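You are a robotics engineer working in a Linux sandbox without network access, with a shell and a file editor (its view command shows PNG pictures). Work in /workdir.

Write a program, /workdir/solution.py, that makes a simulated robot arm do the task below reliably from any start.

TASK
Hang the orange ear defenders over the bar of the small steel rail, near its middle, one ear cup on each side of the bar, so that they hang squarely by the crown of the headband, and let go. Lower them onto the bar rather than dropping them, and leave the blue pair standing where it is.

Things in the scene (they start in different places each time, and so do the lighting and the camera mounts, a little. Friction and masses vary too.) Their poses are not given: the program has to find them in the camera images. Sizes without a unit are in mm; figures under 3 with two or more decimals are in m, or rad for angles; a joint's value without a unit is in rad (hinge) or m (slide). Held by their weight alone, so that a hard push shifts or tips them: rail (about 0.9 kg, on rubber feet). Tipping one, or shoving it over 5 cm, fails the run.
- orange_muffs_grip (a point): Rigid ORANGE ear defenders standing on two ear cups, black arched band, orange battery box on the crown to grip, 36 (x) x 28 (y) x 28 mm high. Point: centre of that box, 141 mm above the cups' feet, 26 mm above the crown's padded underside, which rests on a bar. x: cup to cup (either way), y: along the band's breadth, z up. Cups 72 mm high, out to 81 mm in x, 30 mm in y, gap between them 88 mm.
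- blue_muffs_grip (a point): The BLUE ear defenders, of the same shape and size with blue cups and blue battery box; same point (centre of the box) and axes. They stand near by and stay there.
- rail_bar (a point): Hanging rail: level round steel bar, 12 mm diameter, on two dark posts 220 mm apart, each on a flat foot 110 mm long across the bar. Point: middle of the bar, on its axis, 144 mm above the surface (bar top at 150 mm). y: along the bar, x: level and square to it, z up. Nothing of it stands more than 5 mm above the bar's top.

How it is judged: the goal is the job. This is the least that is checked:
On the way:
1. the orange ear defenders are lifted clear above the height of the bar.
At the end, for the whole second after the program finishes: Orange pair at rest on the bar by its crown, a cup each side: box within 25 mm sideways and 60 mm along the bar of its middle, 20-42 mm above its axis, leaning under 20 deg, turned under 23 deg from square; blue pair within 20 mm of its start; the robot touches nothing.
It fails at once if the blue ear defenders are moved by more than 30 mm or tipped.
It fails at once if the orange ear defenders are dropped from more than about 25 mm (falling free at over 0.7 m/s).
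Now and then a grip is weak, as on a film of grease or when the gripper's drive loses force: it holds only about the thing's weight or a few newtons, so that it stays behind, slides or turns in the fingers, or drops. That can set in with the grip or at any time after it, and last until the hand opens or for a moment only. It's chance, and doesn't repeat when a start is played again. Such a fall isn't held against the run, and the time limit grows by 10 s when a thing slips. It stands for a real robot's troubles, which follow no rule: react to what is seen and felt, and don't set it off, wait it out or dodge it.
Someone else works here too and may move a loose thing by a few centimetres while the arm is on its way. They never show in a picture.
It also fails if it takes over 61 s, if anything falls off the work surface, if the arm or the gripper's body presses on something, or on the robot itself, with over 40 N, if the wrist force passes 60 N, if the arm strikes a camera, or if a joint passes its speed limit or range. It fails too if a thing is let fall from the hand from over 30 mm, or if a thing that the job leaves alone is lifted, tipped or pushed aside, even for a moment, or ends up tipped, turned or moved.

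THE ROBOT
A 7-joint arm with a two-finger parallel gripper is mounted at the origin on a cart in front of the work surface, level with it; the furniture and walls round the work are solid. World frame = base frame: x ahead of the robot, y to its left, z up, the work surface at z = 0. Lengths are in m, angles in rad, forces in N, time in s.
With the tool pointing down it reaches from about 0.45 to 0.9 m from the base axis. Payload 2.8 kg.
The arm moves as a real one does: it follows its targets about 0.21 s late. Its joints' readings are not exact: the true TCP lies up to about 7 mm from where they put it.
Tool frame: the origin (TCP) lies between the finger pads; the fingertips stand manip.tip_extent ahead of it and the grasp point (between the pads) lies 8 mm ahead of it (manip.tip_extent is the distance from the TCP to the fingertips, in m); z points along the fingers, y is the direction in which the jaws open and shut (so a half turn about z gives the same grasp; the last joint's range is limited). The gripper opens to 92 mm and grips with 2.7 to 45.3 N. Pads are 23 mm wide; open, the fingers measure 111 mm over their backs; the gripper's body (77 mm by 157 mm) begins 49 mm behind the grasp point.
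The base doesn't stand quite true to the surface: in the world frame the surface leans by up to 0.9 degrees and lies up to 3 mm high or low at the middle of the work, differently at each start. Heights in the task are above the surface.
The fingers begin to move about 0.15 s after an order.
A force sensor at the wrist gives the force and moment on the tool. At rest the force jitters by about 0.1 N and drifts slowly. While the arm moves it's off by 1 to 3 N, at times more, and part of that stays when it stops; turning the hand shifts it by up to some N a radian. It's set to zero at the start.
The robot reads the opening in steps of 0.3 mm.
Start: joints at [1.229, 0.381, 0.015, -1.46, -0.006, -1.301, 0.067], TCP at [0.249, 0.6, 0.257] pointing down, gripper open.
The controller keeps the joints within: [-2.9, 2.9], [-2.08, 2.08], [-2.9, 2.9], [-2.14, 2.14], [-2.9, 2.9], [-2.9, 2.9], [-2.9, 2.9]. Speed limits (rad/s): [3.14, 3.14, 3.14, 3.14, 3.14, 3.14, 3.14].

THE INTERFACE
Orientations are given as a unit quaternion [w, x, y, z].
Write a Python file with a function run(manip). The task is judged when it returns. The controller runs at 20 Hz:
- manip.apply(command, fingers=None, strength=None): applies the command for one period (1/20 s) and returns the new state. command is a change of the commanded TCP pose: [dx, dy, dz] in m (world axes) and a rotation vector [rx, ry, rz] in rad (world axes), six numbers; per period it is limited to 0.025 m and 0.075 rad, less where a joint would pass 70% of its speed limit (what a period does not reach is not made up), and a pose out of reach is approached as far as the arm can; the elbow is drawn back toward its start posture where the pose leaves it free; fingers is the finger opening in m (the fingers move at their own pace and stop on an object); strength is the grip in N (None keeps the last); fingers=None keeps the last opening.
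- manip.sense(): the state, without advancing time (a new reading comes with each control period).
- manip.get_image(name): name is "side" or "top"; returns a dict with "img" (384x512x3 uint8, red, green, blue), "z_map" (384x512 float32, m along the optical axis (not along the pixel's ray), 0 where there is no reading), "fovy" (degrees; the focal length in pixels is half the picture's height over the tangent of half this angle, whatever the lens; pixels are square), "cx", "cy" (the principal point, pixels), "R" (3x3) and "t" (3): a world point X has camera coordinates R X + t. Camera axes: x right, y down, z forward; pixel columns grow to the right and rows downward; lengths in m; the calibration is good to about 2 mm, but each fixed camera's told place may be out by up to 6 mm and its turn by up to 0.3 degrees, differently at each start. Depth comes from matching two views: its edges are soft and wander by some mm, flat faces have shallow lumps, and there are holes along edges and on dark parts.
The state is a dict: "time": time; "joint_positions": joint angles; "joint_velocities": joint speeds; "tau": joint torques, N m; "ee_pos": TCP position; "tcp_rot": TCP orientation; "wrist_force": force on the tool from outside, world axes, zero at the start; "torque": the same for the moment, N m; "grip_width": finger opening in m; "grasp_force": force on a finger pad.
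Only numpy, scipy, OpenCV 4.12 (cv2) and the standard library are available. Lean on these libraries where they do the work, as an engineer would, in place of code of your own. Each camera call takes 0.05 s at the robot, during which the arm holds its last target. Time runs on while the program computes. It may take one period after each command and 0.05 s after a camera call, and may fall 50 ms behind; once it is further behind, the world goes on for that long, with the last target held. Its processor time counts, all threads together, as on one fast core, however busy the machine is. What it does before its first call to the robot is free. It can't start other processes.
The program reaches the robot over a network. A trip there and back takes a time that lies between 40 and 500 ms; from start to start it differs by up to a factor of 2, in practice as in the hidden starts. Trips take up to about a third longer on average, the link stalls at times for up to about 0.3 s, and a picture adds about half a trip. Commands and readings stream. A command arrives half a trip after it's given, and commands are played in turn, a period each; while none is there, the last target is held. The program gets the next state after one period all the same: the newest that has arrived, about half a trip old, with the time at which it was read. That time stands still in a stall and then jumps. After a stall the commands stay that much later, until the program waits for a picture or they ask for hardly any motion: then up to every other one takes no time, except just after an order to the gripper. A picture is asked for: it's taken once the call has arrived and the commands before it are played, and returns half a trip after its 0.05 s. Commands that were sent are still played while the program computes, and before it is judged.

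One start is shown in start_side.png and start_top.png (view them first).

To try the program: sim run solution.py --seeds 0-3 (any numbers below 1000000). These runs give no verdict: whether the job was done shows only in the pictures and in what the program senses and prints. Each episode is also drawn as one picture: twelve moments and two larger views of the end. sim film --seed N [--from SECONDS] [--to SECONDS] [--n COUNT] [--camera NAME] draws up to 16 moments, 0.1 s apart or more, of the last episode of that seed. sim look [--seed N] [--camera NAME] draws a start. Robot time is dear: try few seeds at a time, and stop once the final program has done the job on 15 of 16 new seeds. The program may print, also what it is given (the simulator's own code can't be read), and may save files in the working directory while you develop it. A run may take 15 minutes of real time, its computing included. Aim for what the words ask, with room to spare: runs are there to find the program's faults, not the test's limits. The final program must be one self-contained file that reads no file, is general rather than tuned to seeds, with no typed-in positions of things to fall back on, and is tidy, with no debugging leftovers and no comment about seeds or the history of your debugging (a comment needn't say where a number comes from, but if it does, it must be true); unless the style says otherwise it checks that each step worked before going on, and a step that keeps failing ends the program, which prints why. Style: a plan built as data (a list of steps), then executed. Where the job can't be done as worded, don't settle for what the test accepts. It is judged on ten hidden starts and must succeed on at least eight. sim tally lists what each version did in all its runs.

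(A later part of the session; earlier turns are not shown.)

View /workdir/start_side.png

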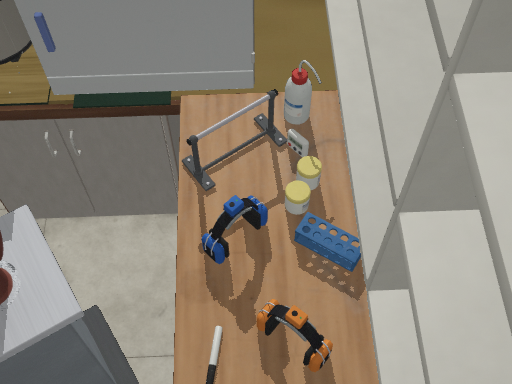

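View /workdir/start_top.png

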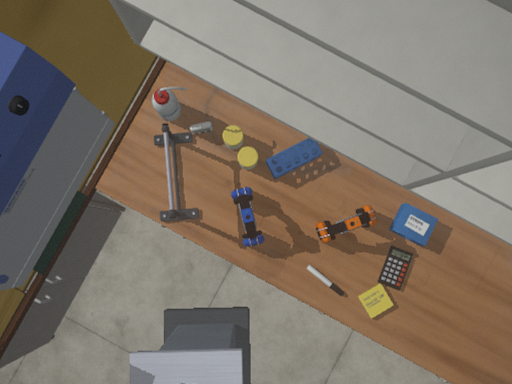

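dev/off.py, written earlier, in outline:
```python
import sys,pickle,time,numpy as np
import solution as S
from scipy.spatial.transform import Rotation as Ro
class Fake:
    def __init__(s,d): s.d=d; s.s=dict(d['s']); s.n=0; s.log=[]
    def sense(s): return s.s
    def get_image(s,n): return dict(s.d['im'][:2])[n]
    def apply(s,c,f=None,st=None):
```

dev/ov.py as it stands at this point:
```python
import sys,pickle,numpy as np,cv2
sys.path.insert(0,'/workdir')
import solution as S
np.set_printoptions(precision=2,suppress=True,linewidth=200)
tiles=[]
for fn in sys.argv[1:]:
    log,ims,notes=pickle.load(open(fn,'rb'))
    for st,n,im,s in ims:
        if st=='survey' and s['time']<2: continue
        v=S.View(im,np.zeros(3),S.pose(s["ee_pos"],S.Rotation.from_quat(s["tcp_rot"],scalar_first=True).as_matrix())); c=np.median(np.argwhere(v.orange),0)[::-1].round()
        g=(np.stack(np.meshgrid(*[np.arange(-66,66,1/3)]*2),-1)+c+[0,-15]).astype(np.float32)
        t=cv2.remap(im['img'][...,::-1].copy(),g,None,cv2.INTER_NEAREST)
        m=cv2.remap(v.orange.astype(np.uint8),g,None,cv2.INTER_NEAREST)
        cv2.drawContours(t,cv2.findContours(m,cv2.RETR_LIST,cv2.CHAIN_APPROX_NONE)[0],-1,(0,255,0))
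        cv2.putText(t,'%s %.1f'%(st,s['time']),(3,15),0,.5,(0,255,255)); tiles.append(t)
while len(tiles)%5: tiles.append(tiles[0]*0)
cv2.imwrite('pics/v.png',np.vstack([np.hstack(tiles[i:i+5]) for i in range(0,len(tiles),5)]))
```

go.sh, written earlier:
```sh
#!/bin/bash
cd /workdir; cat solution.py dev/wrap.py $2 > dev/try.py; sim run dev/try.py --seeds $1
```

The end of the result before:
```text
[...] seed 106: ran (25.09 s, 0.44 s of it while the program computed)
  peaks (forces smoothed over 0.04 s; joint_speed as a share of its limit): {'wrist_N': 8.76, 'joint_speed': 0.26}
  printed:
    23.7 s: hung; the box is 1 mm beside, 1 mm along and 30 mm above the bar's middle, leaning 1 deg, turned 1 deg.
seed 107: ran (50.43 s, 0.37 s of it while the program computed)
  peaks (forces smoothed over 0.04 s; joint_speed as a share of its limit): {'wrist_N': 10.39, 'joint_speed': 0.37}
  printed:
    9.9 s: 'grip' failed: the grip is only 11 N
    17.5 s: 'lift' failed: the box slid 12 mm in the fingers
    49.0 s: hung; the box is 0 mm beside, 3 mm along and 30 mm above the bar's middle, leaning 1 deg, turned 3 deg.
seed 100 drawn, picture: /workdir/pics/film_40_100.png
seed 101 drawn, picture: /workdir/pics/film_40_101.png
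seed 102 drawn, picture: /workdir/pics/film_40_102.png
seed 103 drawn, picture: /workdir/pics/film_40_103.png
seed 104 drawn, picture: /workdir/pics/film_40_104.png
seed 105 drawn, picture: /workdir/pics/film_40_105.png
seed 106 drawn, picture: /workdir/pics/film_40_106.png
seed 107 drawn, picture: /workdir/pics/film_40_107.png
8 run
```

```bash
cd /workdir; a=$(sim film --seed 107 --from 7 --to 19 --n 16 | cut -d' ' -f2); cp $a pics/a.png; dev/go.sh 107
```

View /workdir/pics/a.png

```text
seed 107: ran (28.05 s, 0.38 s of it while the program computed)
  peaks (forces smoothed over 0.04 s; joint_speed as a share of its limit): {'wrist_N': 8.07, 'joint_speed': 0.37}
  printed:
      0.7 survey muffs [ 482.6 -402.5  138.4][27.7  0.2 -0.3] off [0. 0. 0.] bar [654.   36.7 140.9][-57.   -0.2  -0.2]
      6.5 aim muffs [ 484.8 -405.7  139.1][27.6  0.2 -0.3] off [-2.8  1.1  0.4]
      9.6 grip  w 0.0278 f 42.3
     11.2 lift  hold [-0.5 -2.5  8.9][180.   0. 180.]
     16.5 line up  bar [655.5  34.4 139.9][-56.7  -0.3  -0.3]
     19.1 straddle  hold [-2.2 -2.9  9.8][180.   0. 180.]
     22.1 touch down  dz -0.0015
     26.6 inspect  rel [-0.   1.5 29.8][-177.4   -0.3    0.2]
    26.6 s: hung; the box is 0 mm beside, 1 mm along and 30 mm above the bar's middle, leaning 0 deg, turned 3 deg.
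    /workdir/data/r218201_174252.pkl
seed 107 drawn, picture: /workdir/pics/film_41_107.png
1 run
```

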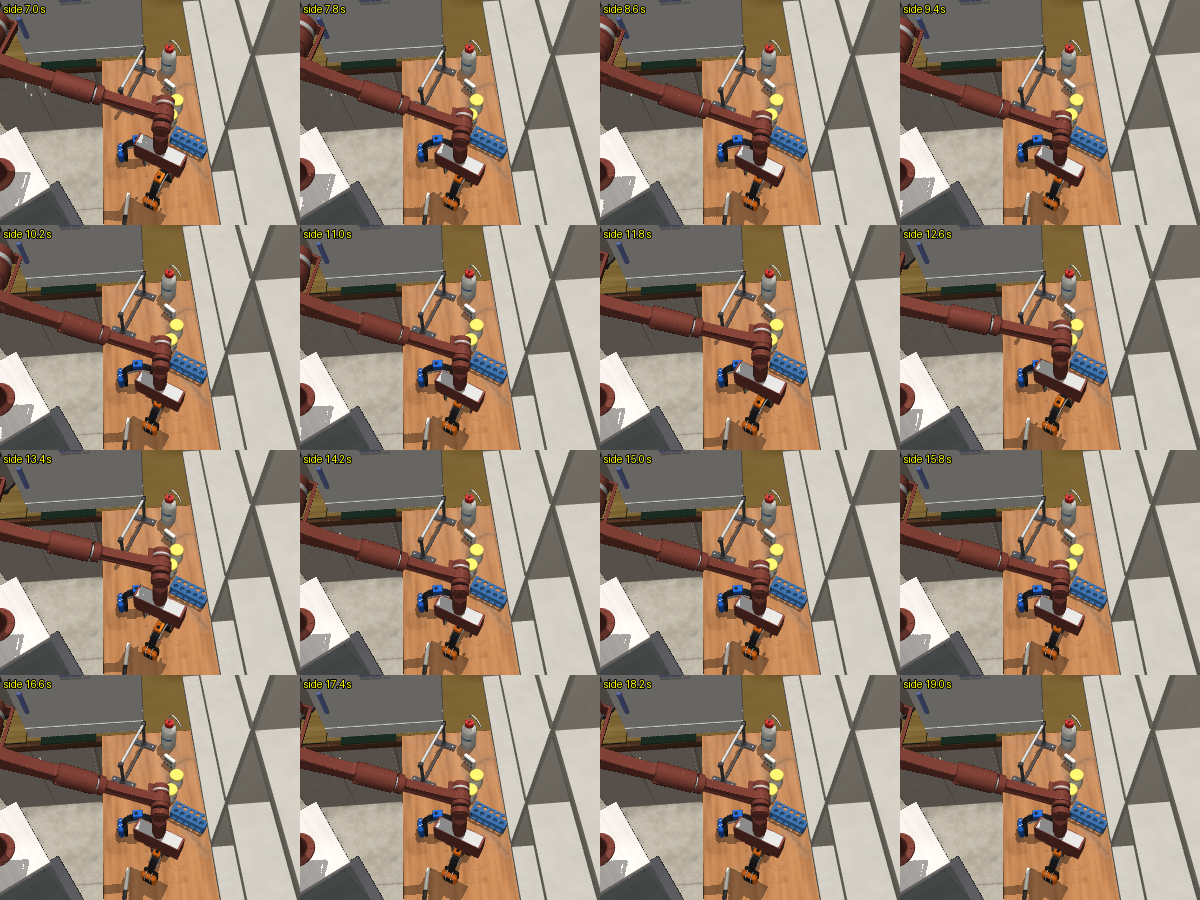

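```bash
cd /workdir; cat > dev/sl.py <<'E'
from off import *
import glob
P=lambda s:S.pose(s['ee_pos'],Ro.from_quat(s['tcp_rot'],scalar_first=True).as_matrix())
for fn in sorted(glob.glob('data/r*.pkl')):
    log,ims,notes=pickle.load(open(fn,'rb'))
    ni=[i for i,n in enumerate(notes) if n[0]=='lift'][0]
    aim=[n for n in notes[:ni] if n[0]=='aim'][-1]; G=aim[3]
    li=[i for i,m in enumerate(ims) if m[0]=='lift'][0]; ri=[i for i,m in enumerate(ims[:li]) if m[0]=='reach' and m[1]=='side'][-1]
    f=Fake({'s':ims[ri][3],'im':[('side',ims[ri][2])]}); j=S.Job(f); j.muffs=aim[1]; j.bar=aim[2]; j.robot.camera_offset=dict(aim[5]); j.grasp=S.Grasp(*G)
    j.track_muffs(); b=j.robot.tool[2,3]-j.muffs[2,3]; d=(j.robot.camera_offset['side']-aim[5]['side'])*1e3; m=j.muffs
    f.s=ims[li][3]; f.d['im']=[('side',ims[li][2])]; j.see_hold()
    print(fn[6:12],'yaw %4.0f'%(np.degrees(np.arctan(m[1,0]/m[0,0]))),'before %.1f slid %.1f'%(b*1e3,(j.robot.tool[2,3]-j.muffs[2,3]-b)*1e3),'reg',d.round(1),'reach-aim',((m-aim[1])[:3,3]*1e3).round(1),show(j.grasp.tool)[-20:])
E
python3 dev/sl.py; python3 dev/ov.py data/r218201_174252.pkl
```

View /workdir/pics/v.png

```text
215781 yaw   -8 before 10.0 slid -0.5 reg [-1.1  0.4  0.1] reach-aim [ 1.  -4.8 -2. ] 09] [  0.   0. 180.]
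215803 yaw  -42 before 8.8 slid 0.4 reg [-0.6  0.2  0.7] reach-aim [ 1.  -0.5 -0.2] 09] [  0.   0. 180.]
215981 yaw  -73 before 6.9 slid 1.5 reg [-0.2  0.6 -0.5] reach-aim [ 0.1 -0.8  1.1] 08] [  0.   0. 180.]
215985 yaw  -86 before 6.3 slid 5.1 reg [-0.   0.4  1.5] reach-aim [ 0.5 -0.9  0.7] 11] [180.   0. 180.]
215991 yaw  -86 before 9.0 slid 0.9 reg [-1.  -0.1  1.1] reach-aim [ 0.9  0.1 -0.9] 1 ] [  0.   0. 180.]
215992 yaw  -70 before 8.7 slid -1.5 reg [-0.7  0.6 -0.1] reach-aim [ 0.8 -0.4 -0.2] 07] [  0.   0. 180.]
216069 yaw    7 before 8.8 slid -0.9 reg [-0.2  0.4  0.2] reach-aim [ 0.2 -0.9  0.3] 08] [180.   0. 180.]
216104 yaw  -47 before 3.9 slid 1.1 reg [-0.8  0.8 -1.7] reach-aim [ 1.5 -0.3  2.4] 05] [180.   0. 180.]
216125 yaw   19 before 7.0 slid 0.4 reg [-0.4  0.4  0.7] reach-aim [ 0.3 -0.4 -0. ] 07] [180.   0. 180.]
216126 yaw  -52 before 10.2 slid -0.8 reg [ 0.1 -0.2  3.4] reach-aim [-0.2  0.3 -2.6] 09] [180.   0. 180.]
216261 yaw  -86 before 10.5 slid -0.4 reg [-0.8 -0.6  0.9] reach-aim [ 1.1  0.8 -2. ] 1 ] [  0.   0. 180.]
216311 yaw  -71 before 9.0 slid -1.6 reg [-1.   0.5  0.6] reach-aim [-0.1 -1.2 -0.5] 07] [  0.   0. 180.]
216578 yaw  -70 before 7.8 slid -1.3 reg [-0.8  0.3  0.4] reach-aim [ 0.4 -0.5  0.7] 07] [  0.   0. 180.]
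216582 yaw  -86 before 8.6 slid 1.4 reg [-0.8 -0.6  0.6] reach-aim [ 0.5  0.6 -0.5] 1 ] [  0.   0. 180.]
216582 yaw  -52 before 5.8 slid 2.6 reg [-0.8  1.  -0.8] reach-aim [ 0.5 -1.9  2.7] 08] [180.   0. 180.]
216591 yaw    7 before 6.0 slid 1.4 reg [-1.2 -0.2 -0.4] reach-aim [ 1.1 -0.6  2.1] 07] [180.   0. 180.]
216681 yaw   -6 before 9.0 slid -0.3 reg [-0.4  0.9  0.5] reach-aim [ 0.5 -3.1 -1.1] 09] [  0.   0. 180.]
216750 yaw  -85 before 7.7 slid 2.2 reg [-0.8  0.4  0.6] reach-aim [ 0.1 -0.5  0.4] 1 ] [  0.   0. 180.]
216857 yaw  -43 before 9.5 slid 24.7 reg [-0.1  0.1  0.1] reach-aim [ 0.3 -0.1 -0.6] 34] [  0.   0. 180.]
217019 yaw  -85 before 9.0 slid 1.3 reg [-0.1  0.9  0.7] reach-aim [ 0.4 -0.8 -1.3] 1 ] [180.   0. 180.]
217198 yaw  -52 before 5.8 slid 2.9 reg [-0.6  0.9 -0.1] reach-aim [ 0.1 -1.9  2.6] 09] [180.   0. 180.]
217435 yaw  -71 before 8.1 slid -1.1 reg [-0.5  1.1 -1.1] reach-aim [ 1.1 -0.8  0.5] 07] [  0.   0. 180.]
217618 yaw    8 before 12.1 slid -0.7 reg [-1.  -0.2  1.3] reach-aim [ 1.6 -0.6 -1.2]  [180.   28.6 180. ]
217711 yaw  -86 before 8.3 slid 2.3 reg [-0.8  0.3  0.9] reach-aim [ 1.1 -1.  -0.1] 11] [180.   0. 180.]
217813 yaw  -43 before 9.0 slid 0.2 reg [-0.1  0.  -0.6] reach-aim [ 0.4  0.2 -0.1] 09] [  0.   0. 180.]
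218201 yaw   29 before 8.1 slid 0.8 reg [-0.   0.7  0.2] reach-aim [-0.4  0.   0.3] 09] [180.   0. 180.]
```

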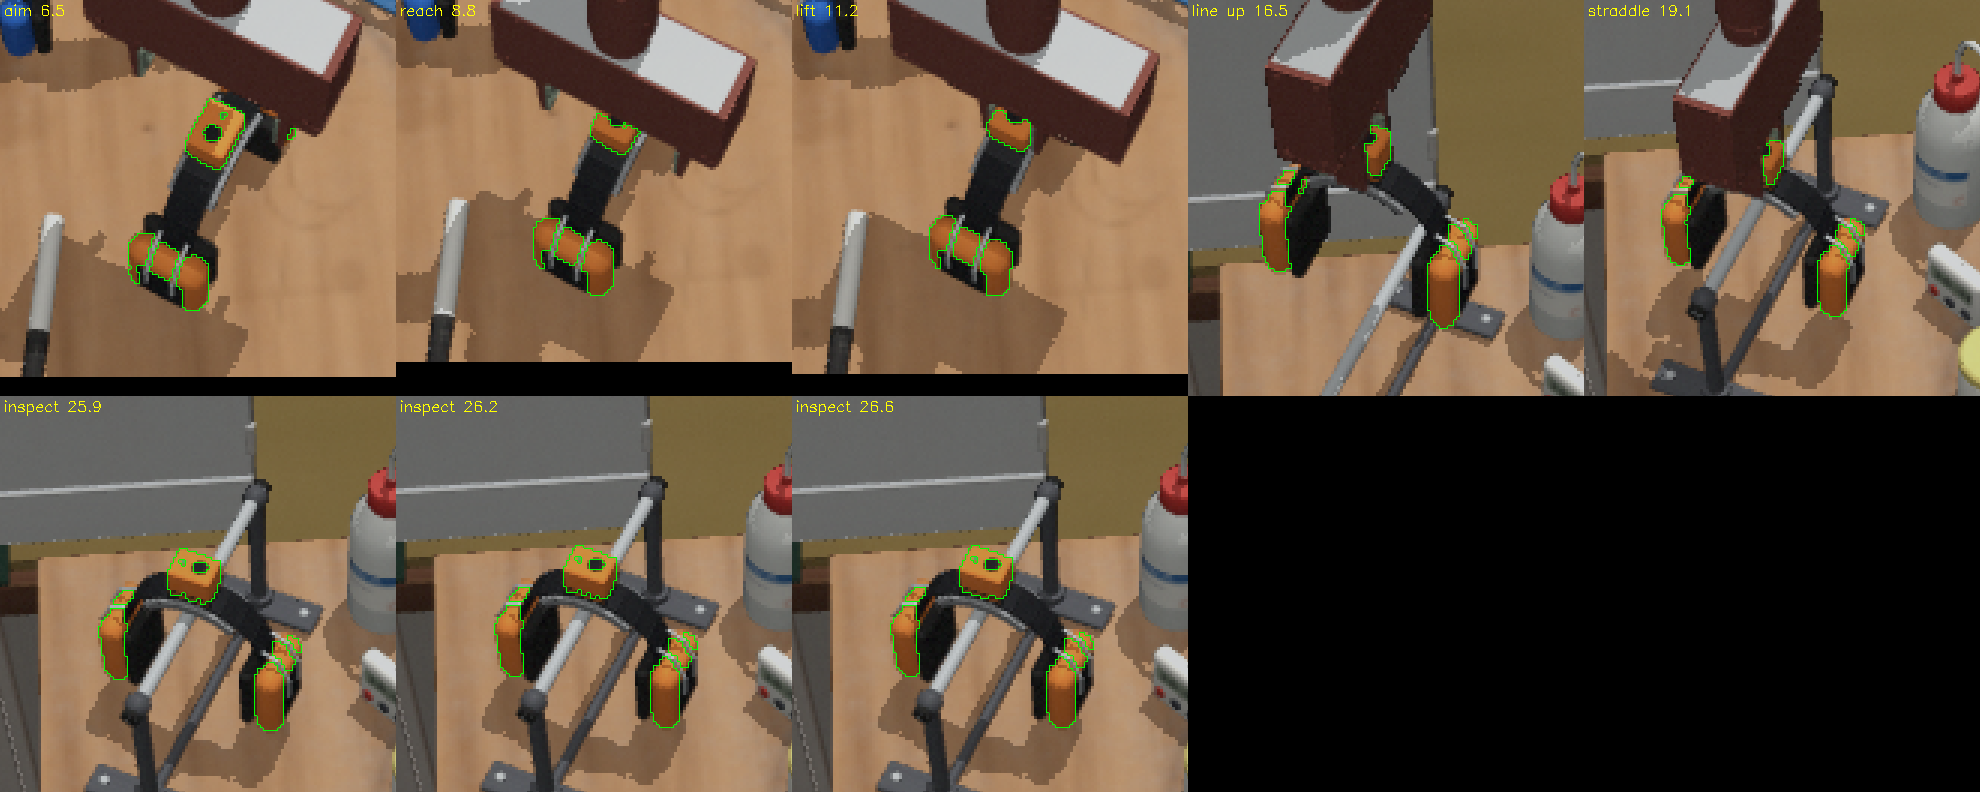

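```bash
cd /workdir; sim run solution.py --seeds 108-115; sim tally | tail -8
```

```text
seed 108: ran (32.87 s, 0.45 s of it while the program computed)
  peaks (forces smoothed over 0.04 s; joint_speed as a share of its limit): {'wrist_N': 11.8, 'joint_speed': 0.36}; upsets: ['orange_muffs was moved 27 mm at 4.8 s']
  printed:
    6.4 s: 'aim' failed: the ear defenders have been moved
    31.4 s: hung; the box is 0 mm beside, 0 mm along and 29 mm above the bar's middle, leaning 0 deg, turned 1 deg.
seed 109: ran (37.28 s, 0.53 s of it while the program computed)
  peaks (forces smoothed over 0.04 s; joint_speed as a share of its limit): {'wrist_N': 10.0, 'joint_speed': 0.39}
  printed:
    10.0 s: 'lift' failed: the box slid 24 mm in the fingers
    35.9 s: hung; the box is 1 mm beside, 1 mm along and 32 mm above the bar's middle, leaning 1 deg, turned 1 deg.
seed 110: ran (27.55 s, 0.31 s of it while the program computed)
  peaks (forces smoothed over 0.04 s; joint_speed as a share of its limit): {'wrist_N': 10.16, 'joint_speed': 0.33}
  printed:
    26.1 s: hung; the box is 0 mm beside, 6 mm along and 33 mm above the bar's middle, leaning 0 deg, turned 0 deg.
seed 111: ran (26.14 s, 0.41 s of it while the program computed)
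  peaks (forces smoothed over 0.04 s; joint_speed as a share of its limit): {'wrist_N': 10.72, 'joint_speed': 0.4}
  printed:
    24.7 s: hung; the box is 3 mm beside, 1 mm along and 32 mm above the bar's middle, leaning 1 deg, turned 0 deg.
seed 112: ran (26.46 s, 0.58 s of it while the program computed)
  peaks (forces smoothed over 0.04 s; joint_speed as a share of its limit): {'wrist_N': 11.27, 'joint_speed': 0.33}
  printed:
    25.1 s: hung; the box is 1 mm beside, 1 mm along and 31 mm above the bar's middle, leaning 2 deg, turned 1 deg.
seed 113: ran (26.32 s, 0.33 s of it while the program computed)
  peaks (forces smoothed over 0.04 s; joint_speed as a share of its limit): {'wrist_N': 8.69, 'joint_speed': 0.28}
  printed:
    24.9 s: hung; the box is 3 mm beside, 6 mm along and 32 mm above the bar's middle, leaning 1 deg, turned 0 deg.
seed 114: ran (26.58 s, 0.48 s of it while the program computed)
  peaks (forces smoothed over 0.04 s; joint_speed as a share of its limit): {'wrist_N': 10.27, 'joint_speed': 0.33}
  printed:
    25.2 s: hung; the box is 1 mm beside, 0 mm along and 29 mm above the bar's middle, leaning 1 deg, turned 0 deg.
seed 115: ran (26.42 s, 0.3 s of it while the program computed)
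  peaks (forces smoothed over 0.04 s; joint_speed as a share of its limit): {'wrist_N': 8.91, 'joint_speed': 0.27}
  printed:
    25.0 s: hung; the box is 2 mm beside, 3 mm along and 31 mm above the bar's middle, leaning 2 deg, turned 1 deg.
seed 108 drawn, picture: /workdir/pics/film_49_108.png
seed 109 drawn, picture: /workdir/pics/film_49_109.png
seed 110 drawn, picture: /workdir/pics/film_49_110.png
seed 111 drawn, picture: /workdir/pics/film_49_111.png
seed 112 drawn, picture: /workdir/pics/film_49_112.png
seed 113 drawn, picture: /workdir/pics/film_49_113.png
seed 114 drawn, picture: /workdir/pics/film_49_114.png
seed 115 drawn, picture: /workdir/pics/film_49_115.png
8 run
version 8, dev/try.py: 1 runs, on seeds 1; peak wrist force 9 N, highest fall 0 mm, largest shift of a thing to be left alone 0 mm
version 9, dev/try.py: 2 runs, on seeds 2,6; peak wrist force 22 N, highest fall 4 mm, largest shift of a thing to be left alone 35 mm
version 10, dev/try.py: 1 runs, on seeds 4; peak wrist force 9 N, highest fall 5 mm, largest shift of a thing to be left alone 0 mm
version 11, dev/try.py: 1 runs, on seeds 7; peak wrist force 9 N, highest fall 0 mm, largest shift of a thing to be left alone 0 mm
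version 12, dev/try.py: 1 runs, on seeds 5; peak wrist force 10 N, highest fall 0 mm, largest shift of a thing to be left alone 0 mm
version 13, dev/try.py: 1 runs, on seeds 1; peak wrist force 10 N, highest fall 0 mm, largest shift of a thing to be left alone 0 mm
version 14, solution.py as it stands: 16 runs, on seeds 100-115; peak wrist force 13 N, highest fall 0 mm, largest shift of a thing to be left alone 0 mm
version 15, dev/try.py: 1 runs, on seeds 107; peak wrist force 8 N, highest fall 0 mm, largest shift of a thing to be left alone 0 mm
```

```bash
cd /workdir; sim tally; python3 - <<'E'
import cv2,numpy as np
t=[]
for s in range(100,116):
    im=cv2.imread('pics/film_%d_%d.png'%(40 if s<108 else 49,s))[675:1125]
    c=im[50:420,780:1060].copy(); cv2.putText(c,str(s),(4,18),0,.6,(0,255,255),2); t.append(c)
t+=[t[0]*0]*2
cv2.imwrite('pics/end.png',np.vstack([np.hstack(t[i:i+6]) for i in(0,6,12)]))
E
grep -n -i -E "seed|debug|open\(|pickle" solution.py
```

View /workdir/pics/end.png

```text
versions 1-3: 9 runs
version 4, dev/try.py: 8 runs, on seeds 2-9; peak wrist force 12 N, highest fall 0 mm, largest shift of a thing to be left alone 0 mm
version 5, dev/try.py: 2 runs, on seeds 4-5; peak wrist force 20 N, highest fall 130 mm, largest shift of a thing to be left alone 26 mm
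version 6, dev/try.py: 4 runs, on seeds 4-7; peak wrist force 4 N, highest fall 151 mm, largest shift of a thing to be left alone 95 mm
version 7, dev/try.py: 2 runs, on seeds 0,5; peak wrist force 28 N, highest fall 0 mm, largest shift of a thing to be left alone 0 mm
version 8, dev/try.py: 1 runs, on seeds 1; peak wrist force 9 N, highest fall 0 mm, largest shift of a thing to be left alone 0 mm
version 9, dev/try.py: 2 runs, on seeds 2,6; peak wrist force 22 N, highest fall 4 mm, largest shift of a thing to be left alone 35 mm
version 10, dev/try.py: 1 runs, on seeds 4; peak wrist force 9 N, highest fall 5 mm, largest shift of a thing to be left alone 0 mm
version 11, dev/try.py: 1 runs, on seeds 7; peak wrist force 9 N, highest fall 0 mm, largest shift of a thing to be left alone 0 mm
version 12, dev/try.py: 1 runs, on seeds 5; peak wrist force 10 N, highest fall 0 mm, largest shift of a thing to be left alone 0 mm
version 13, dev/try.py: 1 runs, on seeds 1; peak wrist force 10 N, highest fall 0 mm, largest shift of a thing to be left alone 0 mm
version 14, solution.py as it stands: 16 runs, on seeds 100-115; peak wrist force 13 N, highest fall 0 mm, largest shift of a thing to be left alone 0 mm
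version 15, dev/try.py: 1 runs, on seeds 107; peak wrist force 8 N, highest fall 0 mm, largest shift of a thing to be left alone 0 mm
280:        seeds = [np.median(points, axis=0)]
282:            gaps = cKDTree(seeds[1:] or seeds).query(points)[0]
283:            seeds.append(points[np.argsort(gaps)[int(.95 * len(gaps))]])
284:        blobs = kmeans2(points, np.array(seeds[1:]), minit="matrix")[0]
```

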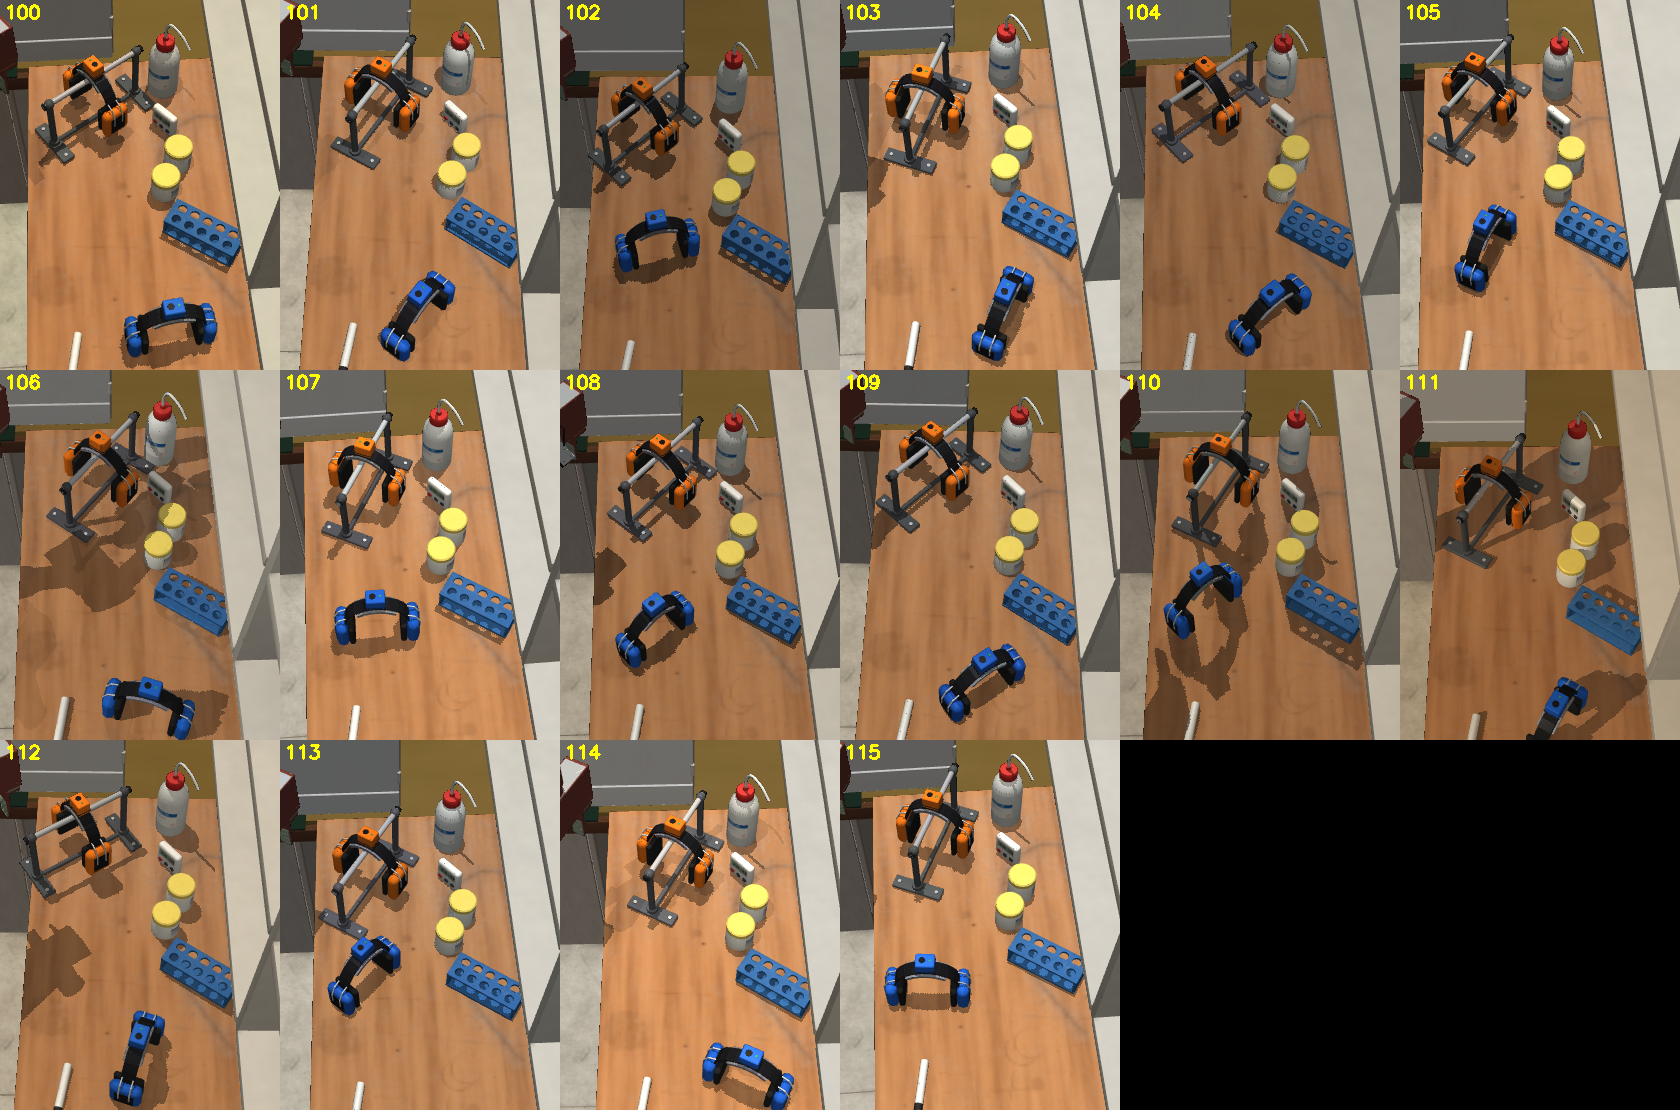

